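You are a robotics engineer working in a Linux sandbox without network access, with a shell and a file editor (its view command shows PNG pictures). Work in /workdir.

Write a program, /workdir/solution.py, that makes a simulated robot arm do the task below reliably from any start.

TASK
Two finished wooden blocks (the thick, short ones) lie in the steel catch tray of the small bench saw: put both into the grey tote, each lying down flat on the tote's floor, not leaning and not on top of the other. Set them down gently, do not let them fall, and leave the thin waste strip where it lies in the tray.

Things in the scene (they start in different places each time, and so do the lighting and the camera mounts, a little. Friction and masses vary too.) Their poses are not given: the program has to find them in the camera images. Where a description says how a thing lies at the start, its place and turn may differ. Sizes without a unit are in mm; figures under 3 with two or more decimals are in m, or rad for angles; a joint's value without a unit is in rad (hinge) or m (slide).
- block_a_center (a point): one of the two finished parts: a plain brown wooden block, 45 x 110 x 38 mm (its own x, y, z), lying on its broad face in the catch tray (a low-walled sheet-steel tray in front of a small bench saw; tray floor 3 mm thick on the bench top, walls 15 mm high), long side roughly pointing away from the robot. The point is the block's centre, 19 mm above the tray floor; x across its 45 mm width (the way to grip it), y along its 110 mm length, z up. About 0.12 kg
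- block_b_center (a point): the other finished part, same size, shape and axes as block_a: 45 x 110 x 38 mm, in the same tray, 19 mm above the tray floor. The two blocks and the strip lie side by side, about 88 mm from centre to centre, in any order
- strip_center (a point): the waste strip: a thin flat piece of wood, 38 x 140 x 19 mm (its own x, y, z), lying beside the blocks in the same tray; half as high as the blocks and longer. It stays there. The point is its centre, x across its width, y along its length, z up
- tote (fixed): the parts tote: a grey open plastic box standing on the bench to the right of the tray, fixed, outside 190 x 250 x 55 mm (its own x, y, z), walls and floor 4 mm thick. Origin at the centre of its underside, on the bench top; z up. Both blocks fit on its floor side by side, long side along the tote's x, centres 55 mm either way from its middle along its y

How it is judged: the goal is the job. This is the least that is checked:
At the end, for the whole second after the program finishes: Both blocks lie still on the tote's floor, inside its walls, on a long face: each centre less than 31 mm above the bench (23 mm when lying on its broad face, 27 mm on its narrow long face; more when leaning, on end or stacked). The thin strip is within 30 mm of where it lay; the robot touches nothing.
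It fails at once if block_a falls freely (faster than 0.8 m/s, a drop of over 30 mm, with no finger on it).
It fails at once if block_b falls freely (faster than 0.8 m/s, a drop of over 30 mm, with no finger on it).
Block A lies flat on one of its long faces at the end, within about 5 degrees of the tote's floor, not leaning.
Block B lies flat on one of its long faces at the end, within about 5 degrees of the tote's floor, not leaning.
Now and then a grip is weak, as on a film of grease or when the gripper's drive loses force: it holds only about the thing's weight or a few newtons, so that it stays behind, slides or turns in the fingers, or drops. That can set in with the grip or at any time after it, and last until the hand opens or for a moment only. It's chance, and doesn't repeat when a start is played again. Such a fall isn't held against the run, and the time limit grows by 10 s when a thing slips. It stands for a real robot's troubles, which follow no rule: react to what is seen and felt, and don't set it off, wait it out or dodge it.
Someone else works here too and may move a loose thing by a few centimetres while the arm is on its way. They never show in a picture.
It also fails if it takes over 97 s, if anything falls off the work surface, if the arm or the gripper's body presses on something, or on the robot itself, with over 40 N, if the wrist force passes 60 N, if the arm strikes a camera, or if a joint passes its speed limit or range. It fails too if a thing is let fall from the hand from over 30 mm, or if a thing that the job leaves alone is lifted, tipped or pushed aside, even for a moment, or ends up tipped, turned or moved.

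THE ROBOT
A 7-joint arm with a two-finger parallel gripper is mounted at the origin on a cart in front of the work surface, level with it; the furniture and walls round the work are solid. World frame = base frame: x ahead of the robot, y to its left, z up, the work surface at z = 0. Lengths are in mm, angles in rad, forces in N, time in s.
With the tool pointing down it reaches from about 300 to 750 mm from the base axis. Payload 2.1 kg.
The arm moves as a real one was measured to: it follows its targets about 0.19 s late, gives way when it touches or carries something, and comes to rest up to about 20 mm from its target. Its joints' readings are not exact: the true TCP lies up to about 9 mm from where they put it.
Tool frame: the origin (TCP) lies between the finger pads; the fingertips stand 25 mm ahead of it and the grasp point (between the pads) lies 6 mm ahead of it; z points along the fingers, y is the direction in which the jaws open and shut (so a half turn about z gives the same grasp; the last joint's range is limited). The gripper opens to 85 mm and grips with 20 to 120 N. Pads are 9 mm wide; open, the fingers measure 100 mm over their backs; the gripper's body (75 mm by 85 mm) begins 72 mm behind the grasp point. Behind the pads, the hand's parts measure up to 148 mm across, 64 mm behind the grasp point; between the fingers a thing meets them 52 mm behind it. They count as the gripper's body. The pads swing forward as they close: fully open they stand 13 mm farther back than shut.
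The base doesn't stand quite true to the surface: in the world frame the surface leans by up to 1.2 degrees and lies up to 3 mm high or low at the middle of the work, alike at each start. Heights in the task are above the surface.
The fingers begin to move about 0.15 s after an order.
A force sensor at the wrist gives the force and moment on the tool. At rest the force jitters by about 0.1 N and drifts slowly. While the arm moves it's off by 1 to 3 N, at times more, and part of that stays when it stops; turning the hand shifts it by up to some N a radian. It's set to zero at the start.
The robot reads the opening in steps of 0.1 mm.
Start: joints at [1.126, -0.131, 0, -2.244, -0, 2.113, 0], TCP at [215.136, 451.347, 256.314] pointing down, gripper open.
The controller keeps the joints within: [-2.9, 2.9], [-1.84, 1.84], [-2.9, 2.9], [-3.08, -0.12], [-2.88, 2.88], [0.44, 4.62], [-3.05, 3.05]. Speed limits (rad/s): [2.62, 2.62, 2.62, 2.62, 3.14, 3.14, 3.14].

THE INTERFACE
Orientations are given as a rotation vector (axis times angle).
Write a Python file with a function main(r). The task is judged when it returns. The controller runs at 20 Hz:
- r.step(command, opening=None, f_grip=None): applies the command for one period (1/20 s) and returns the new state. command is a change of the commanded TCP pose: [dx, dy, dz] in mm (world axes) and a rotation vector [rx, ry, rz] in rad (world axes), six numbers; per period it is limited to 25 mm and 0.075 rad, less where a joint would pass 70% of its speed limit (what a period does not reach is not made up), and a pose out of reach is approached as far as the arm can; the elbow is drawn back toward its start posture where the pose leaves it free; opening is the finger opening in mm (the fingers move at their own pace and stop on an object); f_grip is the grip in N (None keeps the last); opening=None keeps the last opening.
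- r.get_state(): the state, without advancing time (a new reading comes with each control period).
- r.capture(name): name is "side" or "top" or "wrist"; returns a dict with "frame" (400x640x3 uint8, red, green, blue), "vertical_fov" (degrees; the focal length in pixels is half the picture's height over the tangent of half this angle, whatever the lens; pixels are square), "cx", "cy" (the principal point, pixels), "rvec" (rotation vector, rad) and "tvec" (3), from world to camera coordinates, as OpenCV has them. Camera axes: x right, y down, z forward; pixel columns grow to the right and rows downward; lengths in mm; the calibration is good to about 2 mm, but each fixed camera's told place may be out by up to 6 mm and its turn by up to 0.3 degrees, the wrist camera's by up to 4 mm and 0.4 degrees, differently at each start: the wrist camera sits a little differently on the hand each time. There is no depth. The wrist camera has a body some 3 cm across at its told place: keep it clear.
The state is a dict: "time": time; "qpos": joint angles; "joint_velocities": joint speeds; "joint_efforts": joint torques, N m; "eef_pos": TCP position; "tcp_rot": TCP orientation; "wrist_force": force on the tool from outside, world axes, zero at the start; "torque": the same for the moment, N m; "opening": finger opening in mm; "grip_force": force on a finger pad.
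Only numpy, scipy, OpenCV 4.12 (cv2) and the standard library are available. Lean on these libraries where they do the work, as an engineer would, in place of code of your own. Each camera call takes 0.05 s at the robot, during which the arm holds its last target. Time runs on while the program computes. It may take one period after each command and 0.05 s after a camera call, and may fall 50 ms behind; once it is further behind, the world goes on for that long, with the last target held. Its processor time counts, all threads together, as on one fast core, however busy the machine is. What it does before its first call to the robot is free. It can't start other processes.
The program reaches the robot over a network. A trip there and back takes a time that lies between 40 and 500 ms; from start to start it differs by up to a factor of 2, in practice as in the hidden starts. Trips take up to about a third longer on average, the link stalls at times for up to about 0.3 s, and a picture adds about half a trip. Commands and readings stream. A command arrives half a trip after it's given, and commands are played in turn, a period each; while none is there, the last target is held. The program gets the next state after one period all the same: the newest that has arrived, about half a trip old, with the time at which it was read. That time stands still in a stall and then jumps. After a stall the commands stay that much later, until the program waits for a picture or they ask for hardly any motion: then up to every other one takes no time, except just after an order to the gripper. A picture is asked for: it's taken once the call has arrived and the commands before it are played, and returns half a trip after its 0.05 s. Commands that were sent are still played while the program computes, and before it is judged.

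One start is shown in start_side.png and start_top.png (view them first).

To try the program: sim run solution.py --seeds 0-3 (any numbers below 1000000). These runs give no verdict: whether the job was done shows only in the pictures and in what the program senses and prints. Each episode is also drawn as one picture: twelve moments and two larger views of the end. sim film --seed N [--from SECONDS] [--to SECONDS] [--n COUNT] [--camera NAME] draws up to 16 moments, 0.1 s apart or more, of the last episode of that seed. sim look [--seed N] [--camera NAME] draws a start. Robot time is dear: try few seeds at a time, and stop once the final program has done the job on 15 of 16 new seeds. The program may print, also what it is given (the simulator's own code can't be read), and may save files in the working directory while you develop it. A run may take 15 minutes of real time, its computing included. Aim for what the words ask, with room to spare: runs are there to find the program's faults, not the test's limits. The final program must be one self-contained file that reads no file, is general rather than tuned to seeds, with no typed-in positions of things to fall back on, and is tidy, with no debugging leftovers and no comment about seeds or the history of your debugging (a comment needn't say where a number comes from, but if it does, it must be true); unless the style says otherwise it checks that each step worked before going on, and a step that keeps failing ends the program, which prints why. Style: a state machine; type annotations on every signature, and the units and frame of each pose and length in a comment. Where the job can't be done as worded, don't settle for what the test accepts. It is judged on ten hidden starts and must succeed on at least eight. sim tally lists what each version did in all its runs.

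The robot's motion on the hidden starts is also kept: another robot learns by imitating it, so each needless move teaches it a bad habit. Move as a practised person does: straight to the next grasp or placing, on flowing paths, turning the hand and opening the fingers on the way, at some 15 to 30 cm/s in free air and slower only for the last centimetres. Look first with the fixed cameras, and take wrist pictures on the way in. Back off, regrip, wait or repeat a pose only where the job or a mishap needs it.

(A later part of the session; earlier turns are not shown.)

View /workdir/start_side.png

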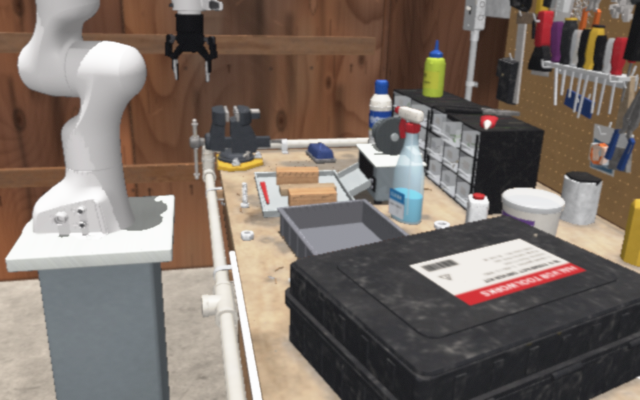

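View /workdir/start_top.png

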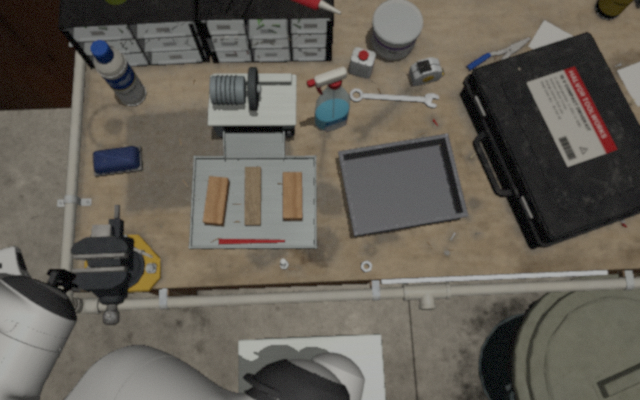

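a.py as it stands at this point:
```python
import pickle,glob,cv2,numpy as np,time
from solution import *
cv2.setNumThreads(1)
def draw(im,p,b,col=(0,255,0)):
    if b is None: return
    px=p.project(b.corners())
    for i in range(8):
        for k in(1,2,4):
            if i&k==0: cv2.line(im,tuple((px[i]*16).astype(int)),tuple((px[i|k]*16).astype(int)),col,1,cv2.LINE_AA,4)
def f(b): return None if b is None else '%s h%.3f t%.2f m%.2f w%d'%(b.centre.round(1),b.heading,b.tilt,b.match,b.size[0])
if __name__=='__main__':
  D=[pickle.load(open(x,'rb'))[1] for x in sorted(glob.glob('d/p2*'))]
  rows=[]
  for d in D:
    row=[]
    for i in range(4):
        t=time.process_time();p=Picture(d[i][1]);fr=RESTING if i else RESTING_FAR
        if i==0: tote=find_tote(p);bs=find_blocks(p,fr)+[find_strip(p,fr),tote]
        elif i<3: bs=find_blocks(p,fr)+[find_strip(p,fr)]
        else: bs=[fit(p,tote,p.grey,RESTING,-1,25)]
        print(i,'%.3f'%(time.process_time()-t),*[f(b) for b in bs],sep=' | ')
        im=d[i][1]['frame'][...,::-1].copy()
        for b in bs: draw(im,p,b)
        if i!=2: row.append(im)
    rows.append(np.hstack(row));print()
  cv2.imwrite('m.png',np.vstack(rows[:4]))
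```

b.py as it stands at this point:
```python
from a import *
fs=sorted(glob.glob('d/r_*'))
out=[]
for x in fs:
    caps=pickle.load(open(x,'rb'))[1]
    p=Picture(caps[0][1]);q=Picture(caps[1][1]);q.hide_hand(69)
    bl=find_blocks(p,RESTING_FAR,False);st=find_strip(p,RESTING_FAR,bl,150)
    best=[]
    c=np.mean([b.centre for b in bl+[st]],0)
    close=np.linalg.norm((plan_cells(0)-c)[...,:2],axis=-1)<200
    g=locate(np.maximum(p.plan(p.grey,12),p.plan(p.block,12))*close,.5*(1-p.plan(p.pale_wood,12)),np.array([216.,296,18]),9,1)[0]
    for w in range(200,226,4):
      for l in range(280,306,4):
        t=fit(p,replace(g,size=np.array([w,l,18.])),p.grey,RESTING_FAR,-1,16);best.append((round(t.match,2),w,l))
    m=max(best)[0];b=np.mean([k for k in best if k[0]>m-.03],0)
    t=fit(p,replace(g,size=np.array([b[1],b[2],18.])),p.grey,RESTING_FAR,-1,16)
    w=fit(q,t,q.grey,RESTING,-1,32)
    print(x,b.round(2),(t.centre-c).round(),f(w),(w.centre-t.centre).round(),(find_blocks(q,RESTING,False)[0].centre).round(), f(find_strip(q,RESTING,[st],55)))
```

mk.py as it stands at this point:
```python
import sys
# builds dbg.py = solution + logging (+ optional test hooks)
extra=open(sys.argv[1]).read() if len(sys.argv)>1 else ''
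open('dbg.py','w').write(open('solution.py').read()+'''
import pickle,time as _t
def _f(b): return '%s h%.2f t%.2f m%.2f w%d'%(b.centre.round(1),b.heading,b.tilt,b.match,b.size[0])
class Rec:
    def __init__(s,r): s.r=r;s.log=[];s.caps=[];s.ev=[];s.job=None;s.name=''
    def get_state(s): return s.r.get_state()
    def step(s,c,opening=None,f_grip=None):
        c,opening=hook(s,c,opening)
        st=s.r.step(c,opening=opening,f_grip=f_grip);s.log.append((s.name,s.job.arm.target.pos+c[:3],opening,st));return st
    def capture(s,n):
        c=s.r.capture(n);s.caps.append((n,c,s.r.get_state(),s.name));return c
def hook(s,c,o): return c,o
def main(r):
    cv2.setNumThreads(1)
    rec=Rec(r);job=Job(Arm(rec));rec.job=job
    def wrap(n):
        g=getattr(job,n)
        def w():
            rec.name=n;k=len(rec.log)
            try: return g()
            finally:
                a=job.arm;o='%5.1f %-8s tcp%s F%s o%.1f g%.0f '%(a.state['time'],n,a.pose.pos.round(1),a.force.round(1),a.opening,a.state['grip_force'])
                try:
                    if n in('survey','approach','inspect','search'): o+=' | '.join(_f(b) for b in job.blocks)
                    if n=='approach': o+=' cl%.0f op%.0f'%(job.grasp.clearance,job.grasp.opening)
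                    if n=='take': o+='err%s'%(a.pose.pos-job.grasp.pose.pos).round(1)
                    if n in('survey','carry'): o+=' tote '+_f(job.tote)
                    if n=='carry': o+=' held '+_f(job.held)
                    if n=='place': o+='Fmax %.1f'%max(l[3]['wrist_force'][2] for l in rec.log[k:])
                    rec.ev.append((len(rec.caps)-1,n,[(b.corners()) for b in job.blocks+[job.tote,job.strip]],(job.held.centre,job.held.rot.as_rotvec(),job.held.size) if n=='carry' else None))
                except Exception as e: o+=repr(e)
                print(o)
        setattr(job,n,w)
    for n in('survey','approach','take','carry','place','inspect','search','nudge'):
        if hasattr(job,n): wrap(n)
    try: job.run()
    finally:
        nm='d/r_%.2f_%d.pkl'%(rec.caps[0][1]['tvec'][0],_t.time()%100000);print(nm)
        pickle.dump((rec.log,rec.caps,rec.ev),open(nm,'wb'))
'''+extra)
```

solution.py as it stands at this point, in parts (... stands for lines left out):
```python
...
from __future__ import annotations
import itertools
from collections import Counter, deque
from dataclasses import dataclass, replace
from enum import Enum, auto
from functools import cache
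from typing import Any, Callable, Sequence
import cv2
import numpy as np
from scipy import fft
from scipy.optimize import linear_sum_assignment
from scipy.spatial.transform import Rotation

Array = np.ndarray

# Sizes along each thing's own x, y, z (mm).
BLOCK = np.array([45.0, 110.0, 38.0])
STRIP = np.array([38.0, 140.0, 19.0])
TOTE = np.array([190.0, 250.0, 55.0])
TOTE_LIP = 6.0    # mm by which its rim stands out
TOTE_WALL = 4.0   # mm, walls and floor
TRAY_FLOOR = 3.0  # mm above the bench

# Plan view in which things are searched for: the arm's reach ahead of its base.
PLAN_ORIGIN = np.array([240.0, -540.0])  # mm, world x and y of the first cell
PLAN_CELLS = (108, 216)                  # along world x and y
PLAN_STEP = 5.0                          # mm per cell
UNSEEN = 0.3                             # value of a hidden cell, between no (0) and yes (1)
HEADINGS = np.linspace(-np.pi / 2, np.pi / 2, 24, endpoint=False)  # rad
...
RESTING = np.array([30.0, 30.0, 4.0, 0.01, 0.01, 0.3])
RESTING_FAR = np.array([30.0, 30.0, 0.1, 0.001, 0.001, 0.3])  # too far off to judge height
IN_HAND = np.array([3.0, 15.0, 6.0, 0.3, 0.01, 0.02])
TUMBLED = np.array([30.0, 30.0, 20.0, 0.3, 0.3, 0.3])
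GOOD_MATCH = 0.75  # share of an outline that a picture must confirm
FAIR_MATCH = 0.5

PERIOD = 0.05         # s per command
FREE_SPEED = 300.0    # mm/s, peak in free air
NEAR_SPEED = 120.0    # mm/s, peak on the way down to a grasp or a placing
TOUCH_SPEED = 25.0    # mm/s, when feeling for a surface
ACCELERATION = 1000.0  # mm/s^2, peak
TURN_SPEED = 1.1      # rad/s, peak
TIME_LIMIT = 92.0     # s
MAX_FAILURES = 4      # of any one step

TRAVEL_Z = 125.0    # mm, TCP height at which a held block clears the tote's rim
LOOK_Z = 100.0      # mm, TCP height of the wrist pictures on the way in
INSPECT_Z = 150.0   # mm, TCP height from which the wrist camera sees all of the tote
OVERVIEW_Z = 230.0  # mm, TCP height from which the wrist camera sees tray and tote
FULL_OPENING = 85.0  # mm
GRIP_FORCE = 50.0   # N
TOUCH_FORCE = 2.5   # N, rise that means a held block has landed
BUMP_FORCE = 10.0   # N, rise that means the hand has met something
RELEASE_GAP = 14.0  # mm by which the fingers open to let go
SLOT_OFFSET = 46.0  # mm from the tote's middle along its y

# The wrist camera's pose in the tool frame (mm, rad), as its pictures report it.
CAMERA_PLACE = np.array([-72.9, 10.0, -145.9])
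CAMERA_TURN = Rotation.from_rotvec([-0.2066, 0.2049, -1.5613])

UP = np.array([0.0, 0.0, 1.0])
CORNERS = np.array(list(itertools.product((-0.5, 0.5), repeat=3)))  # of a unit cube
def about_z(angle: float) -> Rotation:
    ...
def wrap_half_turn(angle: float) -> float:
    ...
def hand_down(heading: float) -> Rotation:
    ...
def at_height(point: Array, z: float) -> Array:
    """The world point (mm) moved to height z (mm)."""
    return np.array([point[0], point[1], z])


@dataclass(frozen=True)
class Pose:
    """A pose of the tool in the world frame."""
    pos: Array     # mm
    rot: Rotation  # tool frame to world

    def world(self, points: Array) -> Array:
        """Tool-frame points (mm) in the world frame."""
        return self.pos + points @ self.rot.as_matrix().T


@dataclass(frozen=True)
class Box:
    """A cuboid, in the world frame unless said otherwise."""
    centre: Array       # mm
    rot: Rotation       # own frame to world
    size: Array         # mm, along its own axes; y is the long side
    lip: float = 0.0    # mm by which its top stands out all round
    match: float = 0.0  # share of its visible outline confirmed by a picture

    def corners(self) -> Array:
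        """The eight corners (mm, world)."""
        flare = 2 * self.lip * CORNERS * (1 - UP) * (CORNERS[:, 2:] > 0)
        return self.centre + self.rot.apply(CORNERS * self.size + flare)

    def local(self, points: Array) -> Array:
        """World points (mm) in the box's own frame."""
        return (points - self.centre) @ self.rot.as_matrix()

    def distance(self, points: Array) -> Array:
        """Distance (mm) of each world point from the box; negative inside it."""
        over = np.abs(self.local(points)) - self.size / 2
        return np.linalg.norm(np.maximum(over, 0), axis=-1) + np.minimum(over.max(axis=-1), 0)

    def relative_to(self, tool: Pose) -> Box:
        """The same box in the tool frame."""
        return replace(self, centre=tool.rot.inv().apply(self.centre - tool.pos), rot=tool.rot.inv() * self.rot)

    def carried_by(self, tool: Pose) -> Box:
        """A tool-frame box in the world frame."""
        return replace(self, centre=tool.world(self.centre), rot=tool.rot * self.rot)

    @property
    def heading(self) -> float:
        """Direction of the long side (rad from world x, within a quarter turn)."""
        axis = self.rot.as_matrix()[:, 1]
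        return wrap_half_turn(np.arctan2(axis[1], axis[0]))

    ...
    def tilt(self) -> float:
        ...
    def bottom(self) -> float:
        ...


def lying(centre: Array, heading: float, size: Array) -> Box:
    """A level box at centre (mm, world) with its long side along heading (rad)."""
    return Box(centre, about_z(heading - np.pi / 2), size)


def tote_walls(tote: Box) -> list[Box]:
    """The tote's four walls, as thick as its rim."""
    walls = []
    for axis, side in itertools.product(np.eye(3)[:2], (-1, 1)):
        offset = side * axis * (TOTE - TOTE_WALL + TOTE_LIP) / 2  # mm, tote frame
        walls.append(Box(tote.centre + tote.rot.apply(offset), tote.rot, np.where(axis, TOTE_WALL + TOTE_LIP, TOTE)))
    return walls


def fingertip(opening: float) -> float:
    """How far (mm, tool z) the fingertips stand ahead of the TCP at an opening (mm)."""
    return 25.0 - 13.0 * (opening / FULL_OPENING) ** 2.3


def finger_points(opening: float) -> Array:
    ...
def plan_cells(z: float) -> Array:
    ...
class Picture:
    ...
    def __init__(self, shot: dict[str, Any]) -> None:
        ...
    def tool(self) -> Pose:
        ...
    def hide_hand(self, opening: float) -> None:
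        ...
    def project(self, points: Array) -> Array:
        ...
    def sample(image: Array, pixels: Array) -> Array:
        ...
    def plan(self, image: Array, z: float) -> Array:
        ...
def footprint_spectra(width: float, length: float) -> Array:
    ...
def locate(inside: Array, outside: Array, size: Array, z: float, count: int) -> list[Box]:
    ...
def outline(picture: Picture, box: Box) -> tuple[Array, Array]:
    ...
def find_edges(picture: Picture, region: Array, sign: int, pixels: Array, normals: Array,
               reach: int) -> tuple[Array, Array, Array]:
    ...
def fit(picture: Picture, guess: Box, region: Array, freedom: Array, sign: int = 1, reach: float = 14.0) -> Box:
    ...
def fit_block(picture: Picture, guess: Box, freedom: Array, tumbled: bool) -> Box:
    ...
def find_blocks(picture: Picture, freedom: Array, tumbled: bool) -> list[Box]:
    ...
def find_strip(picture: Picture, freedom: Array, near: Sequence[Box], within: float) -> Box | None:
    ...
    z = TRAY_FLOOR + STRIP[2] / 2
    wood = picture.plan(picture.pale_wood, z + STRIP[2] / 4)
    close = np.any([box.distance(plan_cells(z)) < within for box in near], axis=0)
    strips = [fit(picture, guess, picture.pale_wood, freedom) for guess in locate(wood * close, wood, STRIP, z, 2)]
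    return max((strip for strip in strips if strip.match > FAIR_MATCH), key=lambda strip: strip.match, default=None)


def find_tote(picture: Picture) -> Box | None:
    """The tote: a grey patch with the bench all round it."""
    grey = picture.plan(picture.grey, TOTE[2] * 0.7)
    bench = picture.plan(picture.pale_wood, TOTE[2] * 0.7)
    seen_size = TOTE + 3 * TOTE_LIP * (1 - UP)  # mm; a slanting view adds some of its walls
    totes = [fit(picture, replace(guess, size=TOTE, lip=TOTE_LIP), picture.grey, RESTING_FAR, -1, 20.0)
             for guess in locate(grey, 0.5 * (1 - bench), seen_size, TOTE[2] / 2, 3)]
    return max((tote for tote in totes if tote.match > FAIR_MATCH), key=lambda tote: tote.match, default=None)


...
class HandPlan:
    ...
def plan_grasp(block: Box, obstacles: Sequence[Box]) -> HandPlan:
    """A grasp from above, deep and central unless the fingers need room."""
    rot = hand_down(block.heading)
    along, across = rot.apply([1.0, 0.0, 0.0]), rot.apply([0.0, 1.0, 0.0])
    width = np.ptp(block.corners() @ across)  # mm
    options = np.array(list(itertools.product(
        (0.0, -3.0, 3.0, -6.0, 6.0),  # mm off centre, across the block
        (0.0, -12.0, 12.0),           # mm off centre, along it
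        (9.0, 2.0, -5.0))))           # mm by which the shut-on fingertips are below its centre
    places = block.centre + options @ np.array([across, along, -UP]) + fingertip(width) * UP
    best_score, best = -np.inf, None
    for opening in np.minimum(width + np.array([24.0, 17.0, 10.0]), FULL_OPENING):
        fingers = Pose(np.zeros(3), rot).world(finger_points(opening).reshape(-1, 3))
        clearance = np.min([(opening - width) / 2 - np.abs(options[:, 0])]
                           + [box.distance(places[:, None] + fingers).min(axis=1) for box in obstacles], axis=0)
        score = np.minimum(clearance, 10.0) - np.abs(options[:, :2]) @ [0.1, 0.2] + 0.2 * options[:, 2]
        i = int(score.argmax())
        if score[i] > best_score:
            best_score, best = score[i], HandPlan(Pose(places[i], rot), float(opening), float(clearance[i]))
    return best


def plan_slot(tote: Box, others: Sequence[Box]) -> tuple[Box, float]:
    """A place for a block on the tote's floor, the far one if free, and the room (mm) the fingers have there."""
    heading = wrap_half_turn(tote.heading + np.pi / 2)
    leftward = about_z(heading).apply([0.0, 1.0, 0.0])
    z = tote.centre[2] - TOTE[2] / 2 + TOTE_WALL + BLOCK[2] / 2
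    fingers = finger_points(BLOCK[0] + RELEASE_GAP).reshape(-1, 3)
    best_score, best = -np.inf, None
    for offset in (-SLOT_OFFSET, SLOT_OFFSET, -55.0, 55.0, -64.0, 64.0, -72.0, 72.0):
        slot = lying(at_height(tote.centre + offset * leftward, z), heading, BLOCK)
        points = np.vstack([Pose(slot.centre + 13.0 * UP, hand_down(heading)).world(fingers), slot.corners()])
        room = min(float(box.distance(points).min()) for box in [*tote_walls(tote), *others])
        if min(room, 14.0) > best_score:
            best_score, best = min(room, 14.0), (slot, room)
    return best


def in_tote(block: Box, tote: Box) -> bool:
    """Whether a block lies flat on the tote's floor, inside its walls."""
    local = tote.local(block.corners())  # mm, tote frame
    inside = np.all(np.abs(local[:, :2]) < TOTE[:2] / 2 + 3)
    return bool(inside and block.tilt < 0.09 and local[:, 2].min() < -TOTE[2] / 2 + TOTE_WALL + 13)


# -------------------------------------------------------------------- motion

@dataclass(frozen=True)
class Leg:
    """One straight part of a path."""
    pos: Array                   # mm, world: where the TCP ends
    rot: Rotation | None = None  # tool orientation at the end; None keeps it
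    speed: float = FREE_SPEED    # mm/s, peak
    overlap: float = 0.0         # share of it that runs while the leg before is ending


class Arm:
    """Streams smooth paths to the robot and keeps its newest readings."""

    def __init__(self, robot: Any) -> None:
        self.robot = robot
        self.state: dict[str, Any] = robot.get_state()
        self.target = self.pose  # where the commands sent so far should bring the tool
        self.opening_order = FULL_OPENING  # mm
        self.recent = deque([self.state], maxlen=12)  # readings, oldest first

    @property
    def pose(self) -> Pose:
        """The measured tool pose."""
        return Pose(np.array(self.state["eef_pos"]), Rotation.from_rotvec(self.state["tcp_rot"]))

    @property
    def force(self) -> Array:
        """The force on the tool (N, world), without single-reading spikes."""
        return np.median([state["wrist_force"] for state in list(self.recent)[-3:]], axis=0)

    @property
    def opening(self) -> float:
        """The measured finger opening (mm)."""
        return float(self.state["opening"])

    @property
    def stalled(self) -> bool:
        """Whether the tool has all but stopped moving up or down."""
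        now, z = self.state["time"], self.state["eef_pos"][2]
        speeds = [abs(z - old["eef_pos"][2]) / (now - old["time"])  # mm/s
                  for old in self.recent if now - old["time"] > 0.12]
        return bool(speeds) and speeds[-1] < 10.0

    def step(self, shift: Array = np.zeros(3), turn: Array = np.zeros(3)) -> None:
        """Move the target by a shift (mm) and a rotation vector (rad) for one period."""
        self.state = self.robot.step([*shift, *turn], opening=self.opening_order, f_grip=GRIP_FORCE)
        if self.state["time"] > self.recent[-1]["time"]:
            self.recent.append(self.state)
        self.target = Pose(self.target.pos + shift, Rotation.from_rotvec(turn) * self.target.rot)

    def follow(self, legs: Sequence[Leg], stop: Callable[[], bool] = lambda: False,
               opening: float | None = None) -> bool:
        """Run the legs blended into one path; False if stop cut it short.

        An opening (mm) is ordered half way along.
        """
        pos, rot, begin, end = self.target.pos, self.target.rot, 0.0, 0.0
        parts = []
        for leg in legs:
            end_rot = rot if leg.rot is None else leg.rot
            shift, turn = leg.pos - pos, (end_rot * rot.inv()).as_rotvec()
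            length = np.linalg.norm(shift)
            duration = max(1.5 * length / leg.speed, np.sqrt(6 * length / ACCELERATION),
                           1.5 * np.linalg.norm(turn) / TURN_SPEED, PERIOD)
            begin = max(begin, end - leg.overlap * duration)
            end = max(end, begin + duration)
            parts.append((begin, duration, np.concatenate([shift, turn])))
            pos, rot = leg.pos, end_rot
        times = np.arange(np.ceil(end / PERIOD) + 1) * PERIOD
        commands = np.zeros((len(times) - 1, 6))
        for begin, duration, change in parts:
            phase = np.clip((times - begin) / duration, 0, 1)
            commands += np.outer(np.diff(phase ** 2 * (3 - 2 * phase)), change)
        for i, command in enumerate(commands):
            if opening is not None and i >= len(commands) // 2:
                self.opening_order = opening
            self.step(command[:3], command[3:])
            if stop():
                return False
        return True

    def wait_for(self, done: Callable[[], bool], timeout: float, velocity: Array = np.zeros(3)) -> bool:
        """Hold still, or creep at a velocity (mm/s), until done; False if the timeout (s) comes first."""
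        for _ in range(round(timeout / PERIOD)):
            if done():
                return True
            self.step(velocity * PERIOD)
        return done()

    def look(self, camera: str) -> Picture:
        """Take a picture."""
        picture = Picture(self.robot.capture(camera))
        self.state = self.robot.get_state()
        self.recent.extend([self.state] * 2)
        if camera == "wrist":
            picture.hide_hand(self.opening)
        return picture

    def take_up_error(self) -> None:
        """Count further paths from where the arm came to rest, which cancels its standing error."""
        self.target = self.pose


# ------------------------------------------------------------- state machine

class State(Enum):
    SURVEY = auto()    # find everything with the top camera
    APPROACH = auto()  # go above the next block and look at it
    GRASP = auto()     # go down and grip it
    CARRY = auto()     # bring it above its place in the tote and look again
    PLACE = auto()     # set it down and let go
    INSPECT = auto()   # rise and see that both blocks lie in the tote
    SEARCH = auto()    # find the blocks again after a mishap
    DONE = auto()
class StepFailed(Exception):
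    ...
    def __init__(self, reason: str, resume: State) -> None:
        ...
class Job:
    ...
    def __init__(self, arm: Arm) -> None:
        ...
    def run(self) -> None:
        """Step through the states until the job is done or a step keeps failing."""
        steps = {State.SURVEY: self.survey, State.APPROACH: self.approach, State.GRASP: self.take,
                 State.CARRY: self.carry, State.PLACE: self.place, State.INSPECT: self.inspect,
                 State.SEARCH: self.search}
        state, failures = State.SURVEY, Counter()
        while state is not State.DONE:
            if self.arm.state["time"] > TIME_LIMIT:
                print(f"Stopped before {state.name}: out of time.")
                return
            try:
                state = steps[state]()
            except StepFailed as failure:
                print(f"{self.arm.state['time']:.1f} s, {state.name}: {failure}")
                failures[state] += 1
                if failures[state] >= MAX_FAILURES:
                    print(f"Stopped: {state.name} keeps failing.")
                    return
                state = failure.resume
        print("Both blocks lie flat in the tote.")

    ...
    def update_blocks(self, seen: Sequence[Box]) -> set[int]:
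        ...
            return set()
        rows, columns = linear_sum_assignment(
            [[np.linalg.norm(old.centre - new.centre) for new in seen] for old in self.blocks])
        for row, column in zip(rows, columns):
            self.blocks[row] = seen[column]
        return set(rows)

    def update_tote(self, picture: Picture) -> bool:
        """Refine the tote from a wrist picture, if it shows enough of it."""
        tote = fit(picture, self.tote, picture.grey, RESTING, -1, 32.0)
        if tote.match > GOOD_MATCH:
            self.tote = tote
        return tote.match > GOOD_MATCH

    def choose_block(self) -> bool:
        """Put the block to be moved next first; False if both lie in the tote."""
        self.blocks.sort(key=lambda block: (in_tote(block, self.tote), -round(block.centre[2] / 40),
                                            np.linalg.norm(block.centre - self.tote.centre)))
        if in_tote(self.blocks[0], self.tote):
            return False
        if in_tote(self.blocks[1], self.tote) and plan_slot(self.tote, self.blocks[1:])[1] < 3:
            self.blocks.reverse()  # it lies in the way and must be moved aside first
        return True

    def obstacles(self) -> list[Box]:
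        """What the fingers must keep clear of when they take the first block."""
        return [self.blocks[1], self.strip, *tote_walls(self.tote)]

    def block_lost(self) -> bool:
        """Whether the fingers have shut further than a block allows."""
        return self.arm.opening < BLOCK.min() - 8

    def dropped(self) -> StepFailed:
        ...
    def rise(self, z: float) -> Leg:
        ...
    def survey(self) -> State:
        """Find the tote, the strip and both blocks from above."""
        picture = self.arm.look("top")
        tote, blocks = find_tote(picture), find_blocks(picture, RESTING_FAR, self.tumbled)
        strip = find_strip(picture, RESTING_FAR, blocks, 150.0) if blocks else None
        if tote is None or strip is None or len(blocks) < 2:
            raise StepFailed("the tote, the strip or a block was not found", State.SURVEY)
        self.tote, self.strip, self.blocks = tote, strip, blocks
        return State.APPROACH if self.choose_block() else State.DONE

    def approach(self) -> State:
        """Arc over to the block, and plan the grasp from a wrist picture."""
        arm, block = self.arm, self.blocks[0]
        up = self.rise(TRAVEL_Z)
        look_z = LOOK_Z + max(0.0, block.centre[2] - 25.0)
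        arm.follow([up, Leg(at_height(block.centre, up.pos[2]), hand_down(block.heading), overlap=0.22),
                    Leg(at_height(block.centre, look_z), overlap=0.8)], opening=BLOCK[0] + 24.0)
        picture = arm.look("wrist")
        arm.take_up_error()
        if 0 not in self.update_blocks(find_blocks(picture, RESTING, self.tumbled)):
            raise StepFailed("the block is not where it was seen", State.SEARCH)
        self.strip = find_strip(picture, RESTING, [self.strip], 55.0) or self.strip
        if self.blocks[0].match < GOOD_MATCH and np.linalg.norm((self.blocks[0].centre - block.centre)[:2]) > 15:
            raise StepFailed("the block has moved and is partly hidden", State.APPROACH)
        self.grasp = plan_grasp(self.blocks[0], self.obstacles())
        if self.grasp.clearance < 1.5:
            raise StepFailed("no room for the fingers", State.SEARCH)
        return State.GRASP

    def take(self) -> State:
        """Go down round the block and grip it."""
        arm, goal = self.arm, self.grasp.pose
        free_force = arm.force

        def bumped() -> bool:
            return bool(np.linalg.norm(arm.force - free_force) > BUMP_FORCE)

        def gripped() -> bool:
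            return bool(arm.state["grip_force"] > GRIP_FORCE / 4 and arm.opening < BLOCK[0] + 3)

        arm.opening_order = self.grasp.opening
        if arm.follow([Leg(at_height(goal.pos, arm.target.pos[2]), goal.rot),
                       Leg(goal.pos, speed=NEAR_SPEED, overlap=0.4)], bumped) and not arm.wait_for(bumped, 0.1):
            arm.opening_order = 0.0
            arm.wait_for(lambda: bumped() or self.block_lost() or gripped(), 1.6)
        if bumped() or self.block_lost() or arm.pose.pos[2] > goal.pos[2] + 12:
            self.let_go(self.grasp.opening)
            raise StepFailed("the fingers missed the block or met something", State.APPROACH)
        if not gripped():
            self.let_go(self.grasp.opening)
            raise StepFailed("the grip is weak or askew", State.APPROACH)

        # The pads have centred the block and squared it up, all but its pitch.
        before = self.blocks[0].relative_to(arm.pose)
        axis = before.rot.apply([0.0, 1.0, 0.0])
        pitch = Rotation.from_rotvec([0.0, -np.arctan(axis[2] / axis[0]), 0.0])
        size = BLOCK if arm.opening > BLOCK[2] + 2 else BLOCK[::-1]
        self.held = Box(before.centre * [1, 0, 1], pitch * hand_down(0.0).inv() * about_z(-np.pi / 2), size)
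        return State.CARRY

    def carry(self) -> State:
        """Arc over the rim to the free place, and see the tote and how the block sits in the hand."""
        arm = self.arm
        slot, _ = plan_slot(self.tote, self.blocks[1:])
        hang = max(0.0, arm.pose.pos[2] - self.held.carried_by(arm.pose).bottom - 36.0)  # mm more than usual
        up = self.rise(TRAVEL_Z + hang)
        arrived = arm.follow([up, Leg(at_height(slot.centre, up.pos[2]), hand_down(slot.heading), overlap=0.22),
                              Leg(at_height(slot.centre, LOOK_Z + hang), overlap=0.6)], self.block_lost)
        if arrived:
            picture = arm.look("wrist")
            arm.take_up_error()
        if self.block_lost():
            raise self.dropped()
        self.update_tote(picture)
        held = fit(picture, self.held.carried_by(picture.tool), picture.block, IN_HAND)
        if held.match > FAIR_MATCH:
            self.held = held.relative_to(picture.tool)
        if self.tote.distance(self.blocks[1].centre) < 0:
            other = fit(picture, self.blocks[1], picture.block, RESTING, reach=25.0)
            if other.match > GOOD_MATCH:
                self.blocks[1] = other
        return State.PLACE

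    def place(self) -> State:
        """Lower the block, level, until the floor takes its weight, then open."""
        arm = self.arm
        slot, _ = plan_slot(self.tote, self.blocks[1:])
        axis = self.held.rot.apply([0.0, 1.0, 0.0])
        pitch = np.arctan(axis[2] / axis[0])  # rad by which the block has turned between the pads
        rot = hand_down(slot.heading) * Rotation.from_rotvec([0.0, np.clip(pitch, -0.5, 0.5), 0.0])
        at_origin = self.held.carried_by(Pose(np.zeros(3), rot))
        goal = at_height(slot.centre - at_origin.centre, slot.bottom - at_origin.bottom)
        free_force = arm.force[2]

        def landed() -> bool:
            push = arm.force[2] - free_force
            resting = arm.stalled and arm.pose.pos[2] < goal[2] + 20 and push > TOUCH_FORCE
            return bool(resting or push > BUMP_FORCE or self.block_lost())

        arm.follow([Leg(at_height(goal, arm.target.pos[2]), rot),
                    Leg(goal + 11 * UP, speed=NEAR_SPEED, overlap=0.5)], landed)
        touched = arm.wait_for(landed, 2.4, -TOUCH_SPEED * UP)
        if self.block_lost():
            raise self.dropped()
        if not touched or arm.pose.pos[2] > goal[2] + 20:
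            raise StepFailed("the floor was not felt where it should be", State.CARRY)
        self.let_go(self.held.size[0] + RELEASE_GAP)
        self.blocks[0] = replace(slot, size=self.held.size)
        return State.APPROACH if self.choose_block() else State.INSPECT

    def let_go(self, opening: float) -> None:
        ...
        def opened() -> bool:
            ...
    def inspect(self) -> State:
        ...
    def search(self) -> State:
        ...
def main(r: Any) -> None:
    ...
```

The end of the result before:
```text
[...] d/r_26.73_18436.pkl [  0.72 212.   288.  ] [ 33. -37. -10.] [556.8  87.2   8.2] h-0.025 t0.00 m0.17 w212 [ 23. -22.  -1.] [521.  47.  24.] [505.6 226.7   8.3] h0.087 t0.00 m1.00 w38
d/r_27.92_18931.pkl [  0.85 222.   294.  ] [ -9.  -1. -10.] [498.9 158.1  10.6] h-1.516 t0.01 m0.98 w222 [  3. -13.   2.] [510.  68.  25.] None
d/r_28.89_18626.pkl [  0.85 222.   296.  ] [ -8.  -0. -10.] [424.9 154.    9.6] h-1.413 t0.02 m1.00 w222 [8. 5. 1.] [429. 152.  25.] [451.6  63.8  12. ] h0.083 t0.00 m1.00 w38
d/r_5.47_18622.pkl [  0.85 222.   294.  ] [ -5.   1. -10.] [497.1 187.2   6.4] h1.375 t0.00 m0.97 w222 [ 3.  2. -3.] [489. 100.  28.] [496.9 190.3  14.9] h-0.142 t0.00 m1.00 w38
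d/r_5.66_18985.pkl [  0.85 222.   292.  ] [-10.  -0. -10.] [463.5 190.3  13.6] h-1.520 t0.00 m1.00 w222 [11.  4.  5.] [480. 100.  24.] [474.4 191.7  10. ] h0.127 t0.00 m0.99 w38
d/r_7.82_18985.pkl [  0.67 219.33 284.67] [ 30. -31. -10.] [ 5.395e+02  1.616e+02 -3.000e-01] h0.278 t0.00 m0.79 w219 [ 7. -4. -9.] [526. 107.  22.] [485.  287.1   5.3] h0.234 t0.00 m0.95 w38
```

```bash
cd /workdir; python3 - <<'E'
s=open('solution.py').read()
def rep(a,b):
    global s
    assert a in s,a
    s=s.replace(a,b)
rep('TOTE_LIP =','TRAY = np.array([222.0, 294.0, 18.0])  # as measured in pictures\nTOTE_LIP =')
rep('TRAY_FLOOR = 3.0  # mm above the bench','TRAY_FLOOR = 3.0  # mm, floor and walls')
a=s.index('def tote_walls');b=s.index('def fingertip')
s=s[:a]+'''def walls(container: Box, thickness: float) -> list[Box]:
    """The four walls, of a thickness (mm), of an open box; its lip counts all the way down."""
    size, lip = container.size, container.lip
    return [Box(container.centre + container.rot.apply(side * axis * (size - thickness + lip) / 2),
                container.rot, np.where(axis, thickness + lip, size))
            for axis, side in itertools.product(np.eye(3)[:2], (-1, 1))]


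'''+s[b:]
rep('*tote_walls(tote)','*walls(tote, TOTE_WALL)')
rep('*tote_walls(self.tote)]','*walls(self.tote, TOTE_WALL), *walls(self.tray, TRAY_FLOOR)]')
rep('''def find_tote(''','''def find_tray(picture: Picture, pieces: Sequence[Box]) -> Box | None:
    """The tray, starting from the pieces that lie side by side across it."""
    centre = at_height(np.mean([piece.centre for piece in pieces], axis=0), TRAY[2] / 2)
    heading = np.mean([piece.heading for piece in pieces]) + np.pi / 2
    tray = fit(picture, lying(centre, heading, TRAY), picture.grey, RESTING_FAR, -1, 32.0)
    return tray if tray.match > FAIR_MATCH else None


def find_tote(''')
rep('''    @property
    def heading(''','''    def shifted(self, shift: Array) -> Box:
        """The same box moved by a shift (mm)."""
        return replace(self, centre=self.centre + shift)

    @property
    def heading(''')

# grasp planning: closing sweep, nudge
rep('''        fingers = Pose(np.zeros(3), rot).world(finger_points(opening).reshape(-1, 3))
''','''        closing_tips = [finger_points(gap)[:, 0] for gap in np.linspace(width, opening, 3)]
        fingers = rot.apply(np.vstack([part.reshape(-1, 3) for part in (finger_points(opening), *closing_tips)]))
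''')
rep('''def plan_slot(''','''def plan_slide(block: Box, fixed: Sequence[Box], loose: Sequence[Box]) -> Array | None:
    """The level shift (mm) that best frees a block for the fingers and keeps it off loose things."""
    grid = np.array(list(itertools.product((-0.5, 0.5), np.linspace(-0.5, 0.5, 9), (-0.4, 0.0))))
    sides = block.centre + block.rot.apply(grid * block.size)  # mm, points on its long sides
    margins = [(box, 0.0) for box in fixed] + [(box, 10.0) for box in loose]  # mm to keep
    best_score, best = -np.inf, None
    for length, angle in itertools.product((15.0, 28.0, 45.0), np.arange(8) * np.pi / 4):
        shift = about_z(block.heading + angle).apply([length, 0.0, 0.0])
        swept = sides + np.linspace(0.2, 1.0, 9)[:, None, None] * shift
        if all(box.distance(swept).min() > min(margin, box.distance(sides).min() - 1) for box, margin in margins):
            score = min(plan_grasp(block.shifted(shift), [*fixed, *loose]).clearance, 9.0) - 0.03 * length
            if score > best_score:
                best_score, best = score, shift
    return best


def plan_slot(''')
rep('''    CARRY = auto() ''','''    SLIDE = auto()     # draw it clear if the fingers have no room beside it
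    CARRY = auto() ''')
rep('''State.GRASP: self.take,
                 State.CARRY: self.carry, State.PLACE: self.place, State.INSPECT: self.inspect,
                 State.SEARCH: self.search}''','''State.GRASP: self.take,
                 State.SLIDE: self.slide, State.CARRY: self.carry, State.PLACE: self.place,
                 State.INSPECT: self.inspect, State.SEARCH: self.search}''')
rep('    tote: Box\n    strip','    tote: Box\n    tray: Box\n    strip')
a=s.index('    def update_tote');b=s.index('    def choose_block')
s=s[:a]+'''    def update_fixtures(self, picture: Picture) -> None:
        """Refine the tray and the tote from a wrist picture, where it shows enough of them.

        Neither can move, so what the tray seems to move is the cameras' disagreement and applies to everything.
        """
        tray = fit(picture, self.tray, picture.grey, RESTING, -1, 32.0)
        if tray.match > GOOD_MATCH:
            shift = (tray.centre - self.tray.centre) * (1 - UP)
            self.tray, self.tote, self.strip = tray, self.tote.shifted(shift), self.strip.shifted(shift)
            self.blocks = [block.shifted(shift) for block in self.blocks]
        self.update_tote(picture)

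    def update_tote(self, picture: Picture) -> None:
        """Refine the tote from a wrist picture, if it shows enough of it."""
        tote = fit(picture, self.tote, picture.grey, RESTING, -1, 25.0)
        if tote.match > GOOD_MATCH:
            self.tote = tote

'''+s[b:]
rep('''    def obstacles(self) -> list[Box]:
        """What the fingers must keep clear of when they take the first block."""
        return [self.blocks[1], self.strip, *walls(self.tote, TOTE_WALL), *walls(self.tray, TRAY_FLOOR)]
''','''    def obstacles(self) -> tuple[list[Box], list[Box]]:
        """The fixed and the loose things to keep clear of when working on the first block."""
        return walls(self.tote, TOTE_WALL) + walls(self.tray, TRAY_FLOOR), [self.blocks[1], self.strip]
''')
rep('''        if tote is None or strip is None or len(blocks) < 2:
            raise StepFailed("the tote, the strip or a block was not found", State.SURVEY)
        self.tote, self.strip, self.blocks = tote, strip, blocks
''','''        tray = find_tray(picture, [*blocks, strip]) if strip else None
        if tote is None or tray is None or len(blocks) < 2:
            raise StepFailed("the tote, the tray, the strip or a block was not found", State.SURVEY)
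        self.tote, self.tray, self.strip, self.blocks = tote, tray, strip, blocks
''')
rep('Find the tote, the strip','Find the tote, the tray, the strip')
rep('''        if 0 not in self.update_blocks''','''        self.update_fixtures(picture)
        if 0 not in self.update_blocks''')
rep('''        self.grasp = plan_grasp(self.blocks[0], self.obstacles())
        if self.grasp.clearance < 1.5:
            raise StepFailed("no room for the fingers", State.SEARCH)
''','''        fixed, loose = self.obstacles()
        self.grasp = plan_grasp(self.blocks[0], fixed + loose)
        if self.grasp.clearance < MIN_CLEARANCE:
            raise StepFailed("no room for the fingers", State.SLIDE)
''')
rep('RELEASE_GAP =','MIN_CLEARANCE = 3.5  # mm that the open fingers need all round\nRELEASE_GAP =')
rep('MAX_FAILURES = 4','MAX_FAILURES = 5')
a=s.index('        arm.opening_order = self.grasp.opening');b=s.index('        if not gripped():')
s=s[:a]+'''        def down() -> bool:
            return bool(arm.pose.pos[2] < goal.pos[2] + 10)

        # In a tight spot go slowly, and see the fingers arrive before closing them.
        tight = self.grasp.clearance < 9.0
        arm.opening_order = self.grasp.opening
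        arm.follow([Leg(at_height(goal.pos, arm.target.pos[2]), goal.rot),
                    Leg(goal.pos, speed=NEAR_SPEED / (2 if tight else 1), overlap=0.15 if tight else 0.4)], bumped)
        arm.wait_for(lambda: bumped() or down(), 1.2 if tight else 0.1)
        if not bumped() and (down() or not tight):
            arm.opening_order = 0.0
            arm.wait_for(lambda: bumped() or self.block_lost() or gripped(), 1.6)
        if bumped() or self.block_lost() or not down():
            self.let_go(self.grasp.opening)
            raise StepFailed("the fingers missed the block or met something", State.SLIDE if tight else State.APPROACH)
'''+s[b:]
rep('''    def carry(self''','''    def slide(self) -> State:
        """Press the shut fingers on the block's top and draw it away from what hems it in."""
        arm, block = self.arm, self.blocks[0]
        shift = plan_slide(block, *self.obstacles())
        if shift is None:
            raise StepFailed("the block cannot be drawn clear", State.SEARCH)
        top = block.centre + UP * (block.size[2] / 2 / np.cos(block.tilt) + fingertip(0.0))  # mm, TCP on touching
        arm.follow([self.rise(top[2] + 25)])
        arm.opening_order = 0.0
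        arm.follow([Leg(at_height(top, arm.target.pos[2]), hand_down(block.heading))])
        if not arm.wait_for(lambda: arm.opening < 20, 1.5) or not self.touch_down(top):
            raise StepFailed("the block's top was not felt", State.APPROACH)
        arm.follow([Leg(at_height(arm.target.pos, arm.pose.pos[2] - SLIDE_PRESS))])
        arm.follow([Leg(arm.target.pos + shift * (1 + SLIDE_LAG / np.linalg.norm(shift)), speed=NEAR_SPEED / 2)])
        self.blocks[0], self.tumbled = block.shifted(shift), True
        return State.APPROACH

    def touch_down(self, goal: Array, stop: Callable[[], bool] = lambda: False, rot: Rotation | None = None) -> bool:
        """Lower the TCP towards a goal (mm, world), the last of it slowly; True if a surface bears it up there."""
        arm = self.arm
        free_force = arm.force[2]

        def landed() -> bool:
            push = arm.force[2] - free_force
            resting = arm.stalled and arm.pose.pos[2] < goal[2] + 20 and push > TOUCH_FORCE
            return bool(resting or push > BUMP_FORCE or stop())

        arm.follow([Leg(at_height(goal, arm.target.pos[2]), rot),
                    Leg(goal + TOUCH_RANGE * UP, speed=NEAR_SPEED, overlap=0.5)], landed)
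        # The readings come late: creep only a little past the goal, and let them catch up before going further.
        for _ in range(2):
            if (arm.wait_for(landed, 2 * TOUCH_RANGE / TOUCH_SPEED, -TOUCH_SPEED * UP) or arm.wait_for(landed, 0.9)):
                return bool(arm.pose.pos[2] < goal[2] + 20)
        return False

    def carry(self''')
a=s.index('        free_force = arm.force[2]\n\n        def landed',s.index('def place'));b=s.index('        if self.block_lost():',a)
s=s[:a]+'        touched = self.touch_down(goal, self.block_lost, rot)\n'+s[b:]
rep('if not touched or arm.pose.pos[2] > goal[2] + 20:','if not touched:')
rep('TOUCH_SPEED = 25.0','TOUCH_SPEED = 30.0')
rep('RELEASE_GAP =','''TOUCH_RANGE = 11.0  # mm either side of an expected surface in which to feel for it
SLIDE_PRESS = 16.0  # mm by which the target lies below a block's top while it is drawn along
SLIDE_LAG = 8.0     # mm by which the arm trails its target then
RELEASE_GAP =''')
rep('''        picture = arm.look("wrist")
        self.update_tote(picture)
        if len''','''        picture = arm.look("wrist")
        self.update_fixtures(picture)
        if len''')
open('solution.py','w').write(s)
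E
sed -i "s/'nudge'/'slide'/; s/job.tote,job.strip\]/job.tote,job.strip,job.tray]/" mk.py
cat > b.py <<'E'
from a import *
fs=sorted(glob.glob('d/r_*')+glob.glob('d/p2*'))
for x in fs:
    caps=pickle.load(open(x,'rb'))[1]
    p=Picture(caps[0][1]);q=Picture(caps[1][1]);q.hide_hand(caps[1][2]['opening'])
    bl=find_blocks(p,RESTING_FAR,False);st=find_strip(p,RESTING_FAR,bl,150);t=find_tray(p,bl+[st]);to=find_tote(p)
    w=fit(q,t,q.grey,RESTING,-1,32);sh=(w.centre-t.centre)*[1,1,0]
    s2=find_strip(q,RESTING,[st.shifted(sh)],55);b2=find_blocks(q,RESTING,False)
    print(x[:12],'top',*['%.2f'%k.match for k in bl+[st,t,to]],'| tray %.2f'%w.match,sh.round(),'tote %.2f'%fit(q,to.shifted(sh),q.grey,RESTING,-1,25).match,'strip',s2 and (round(s2.match,2),(s2.centre-st.centre-sh).round()),[(round(b.match,2),min(((b.centre-o.centre-sh).round() for o in bl),key=np.linalg.norm)) for b in b2])
    if s2 is None:
        cv2.imwrite('m.png',np.hstack([np.dstack([q.grey,q.pale_wood,q.block])*255*(q.visible[...,None]*.6+.4),cv2.resize(q.plan(q.pale_wood,17),(800,400))[...,None]*[255,255,255]]).astype(np.uint8))
E
OMP_NUM_THREADS=1 python3 b.py
```

View /workdir/m.png

```text
d/p2_-10.72. top 0.84 0.97 1.00 0.85 1.00 | tray 1.00 [ 4. -5.  0.] tote 0.73 strip (0.9, array([ 1.,  2., -1.])) [(1.0, array([ 3., -0.,  2.])), (1.0, array([-0.,  8., -3.]))]
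d/p2_-10.84. top 0.97 0.88 1.00 0.85 1.00 | tray 1.00 [  8. -10.   0.] tote 0.60 strip (0.9, array([ 2., -0., -0.])) [(0.68, array([ 3., -3., -1.])), (0.95, array([ 1.,  3., -2.]))]
d/p2_-2.71.p top 1.00 1.00 1.00 0.86 1.00 | tray 0.90 [18.  1. -0.] tote 0.54 strip (0.89, array([-1.,  2., -4.])) [(1.0, array([ 0., -0., -3.])), (1.0, array([ 1., -1.,  0.]))]
d/p2_-6.91.p top 1.00 1.00 1.00 0.85 1.00 | tray 0.88 [13.  2.  0.] tote 0.72 strip (1.0, array([ 0., -1.,  3.])) [(0.97, array([-3., -0.,  0.])), (0.89, array([-4.,  2., -1.]))]
d/p2_-9.17.p top 1.00 1.00 1.00 0.86 0.98 | tray 0.65 [25.  1.  0.] tote 0.28 strip (1.0, array([-23.,  -3.,   2.])) [(1.0, array([-26.,  -3.,   2.])), (1.0, array([-27.,  -1.,   1.]))]
d/p2_26.31.p top 1.00 1.00 1.00 0.86 1.00 | tray 0.86 [10. -4.  0.] tote 0.81 strip (0.99, array([ 1., -0.,  3.])) [(1.0, array([ 2., -2.,  1.])), (0.98, array([-1.,  3.,  0.]))]
d/p2_30.84.p top 1.00 1.00 1.00 0.85 1.00 | tray 0.85 [ 8. -7. -0.] tote 0.57 strip (1.0, array([ 1., -0.,  0.])) [(1.0, array([ 1., -2., -1.])), (1.0, array([-2.,  1., -3.]))]
d/p2_8.89.pk top 1.00 1.00 1.00 0.86 1.00 | tray 0.92 [11. -8.  0.] tote 0.34 strip (1.0, array([ 2., -2.,  0.])) [(1.0, array([ 1., -1.,  1.])), (1.0, array([-0.,  1.,  2.]))]
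d/r_-18.25_1 top 1.00 1.00 1.00 0.85 0.87 | tray 1.00 [14. -5. -0.] tote 0.30 strip (1.0, array([ 1.,  2., -3.])) [(1.0, array([2., 0., 0.])), (0.96, array([-2.,  3., -1.]))]
d/r_-24.67_1 top 1.00 1.00 1.00 0.86 0.97 | tray 1.00 [ 2. -1. -0.] tote 0.28 strip (1.0, array([ 2., -3., -4.])) [(1.0, array([ 1., -1.,  1.])), (1.0, array([-0.,  1., -3.]))]
d/r_-4.34_18 top 1.00 1.00 1.00 0.86 0.96 | tray 1.00 [13.  1. -0.] tote 0.48 strip (0.76, array([-1.,  3., -8.])) [(1.0, array([ 2., -1., -3.])), (1.0, array([ 1.,  1., -6.]))]
d/r_-7.98_18 top 1.00 1.00 1.00 0.85 0.99 | tray 1.00 [2. 3. 0.] tote 0.41 strip (1.0, array([-0.,  2., -4.])) [(1.0, array([ 2., -1., -0.])), (1.0, array([-1.,  1.,  1.]))]
d/r_-8.31_18 top 1.00 1.00 1.00 0.85 1.00 | tray 1.00 [6. 1. 0.] tote 0.71 strip (0.96, array([-3.,  3., -2.])) [(1.0, array([ 2., -0., -1.])), (1.0, array([ 1.,  2., -4.]))]
d/r_-9.79_18 top 1.00 1.00 1.00 0.85 1.00 | tray 1.00 [-3. -7.  0.] tote 0.51 strip (1.0, array([-1.,  5., -3.])) [(1.0, array([ 2., -1.,  2.])), (1.0, array([-0.,  1., -1.]))]
d/r_16.22_18 top 1.00 1.00 1.00 0.86 0.99 | tray 1.00 [12. -2. -0.] tote 0.48 strip (1.0, array([-1.,  5., -5.])) [(1.0, array([ 3., -0.,  2.])), (1.0, array([ 1.,  1., -1.]))]
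d/r_2.32_186 top 0.94 1.00 1.00 0.85 1.00 | tray 1.00 [  7. -12.  -0.] tote 0.41 strip (1.0, array([ 1.,  7., -7.])) [(1.0, array([ 3., -0., -0.])), (0.96, array([ 2.,  2., -4.]))]
d/r_23.43_18 top 1.00 1.00 1.00 0.85 0.99 | tray 1.00 [-3.  1.  0.] tote 0.51 strip (0.99, array([ 1.,  2., -4.])) [(1.0, array([ 2., -2.,  1.])), (1.0, array([-1.,  2.,  3.]))]
d/r_26.73_18 top 1.00 1.00 1.00 0.85 1.00 | tray 1.00 [ 11. -12.   0.] tote 0.84 strip (1.0, array([-1.,  6., -4.])) [(1.0, array([ 4., -1.,  2.])), (1.0, array([ 2.,  1., -1.]))]
d/r_27.92_18 top 1.00 1.00 1.00 0.85 1.00 | tray 0.98 [  3. -13.   0.] tote 0.68 strip None [(1.0, array([ 2., -0.,  3.])), (0.98, array([-1.,  2.,  2.]))]
d/r_28.89_18 top 1.00 1.00 1.00 0.86 0.99 | tray 1.00 [9. 5. 0.] tote 0.00 strip (1.0, array([ 3., -2., -1.])) [(1.0, array([ 0., -1.,  3.])), (1.0, array([-1.,  1.,  1.]))]
d/r_5.47_186 top 1.00 1.00 1.00 0.85 1.00 | tray 0.97 [ 3.  3. -0.] tote 0.44 strip (1.0, array([2., 3., 2.])) [(1.0, array([4., 0., 6.])), (1.0, array([1., 4., 6.]))]
d/r_5.66_189 top 1.00 1.00 1.00 0.85 1.00 | tray 1.00 [11.  5.  0.] tote 0.57 strip (0.99, array([ 1.,  2., -2.])) [(1.0, array([ 2., -2.,  2.])), (0.95, array([-1.,  4., -0.]))]
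d/r_7.82_189 top 1.00 1.00 1.00 0.85 1.00 | tray 1.00 [ 7. -2. -0.] tote 0.56 strip (0.95, array([-2.,  5., -7.])) [(1.0, array([ 2.,  1., -0.])), (0.98, array([-0.,  2., -4.]))]
```

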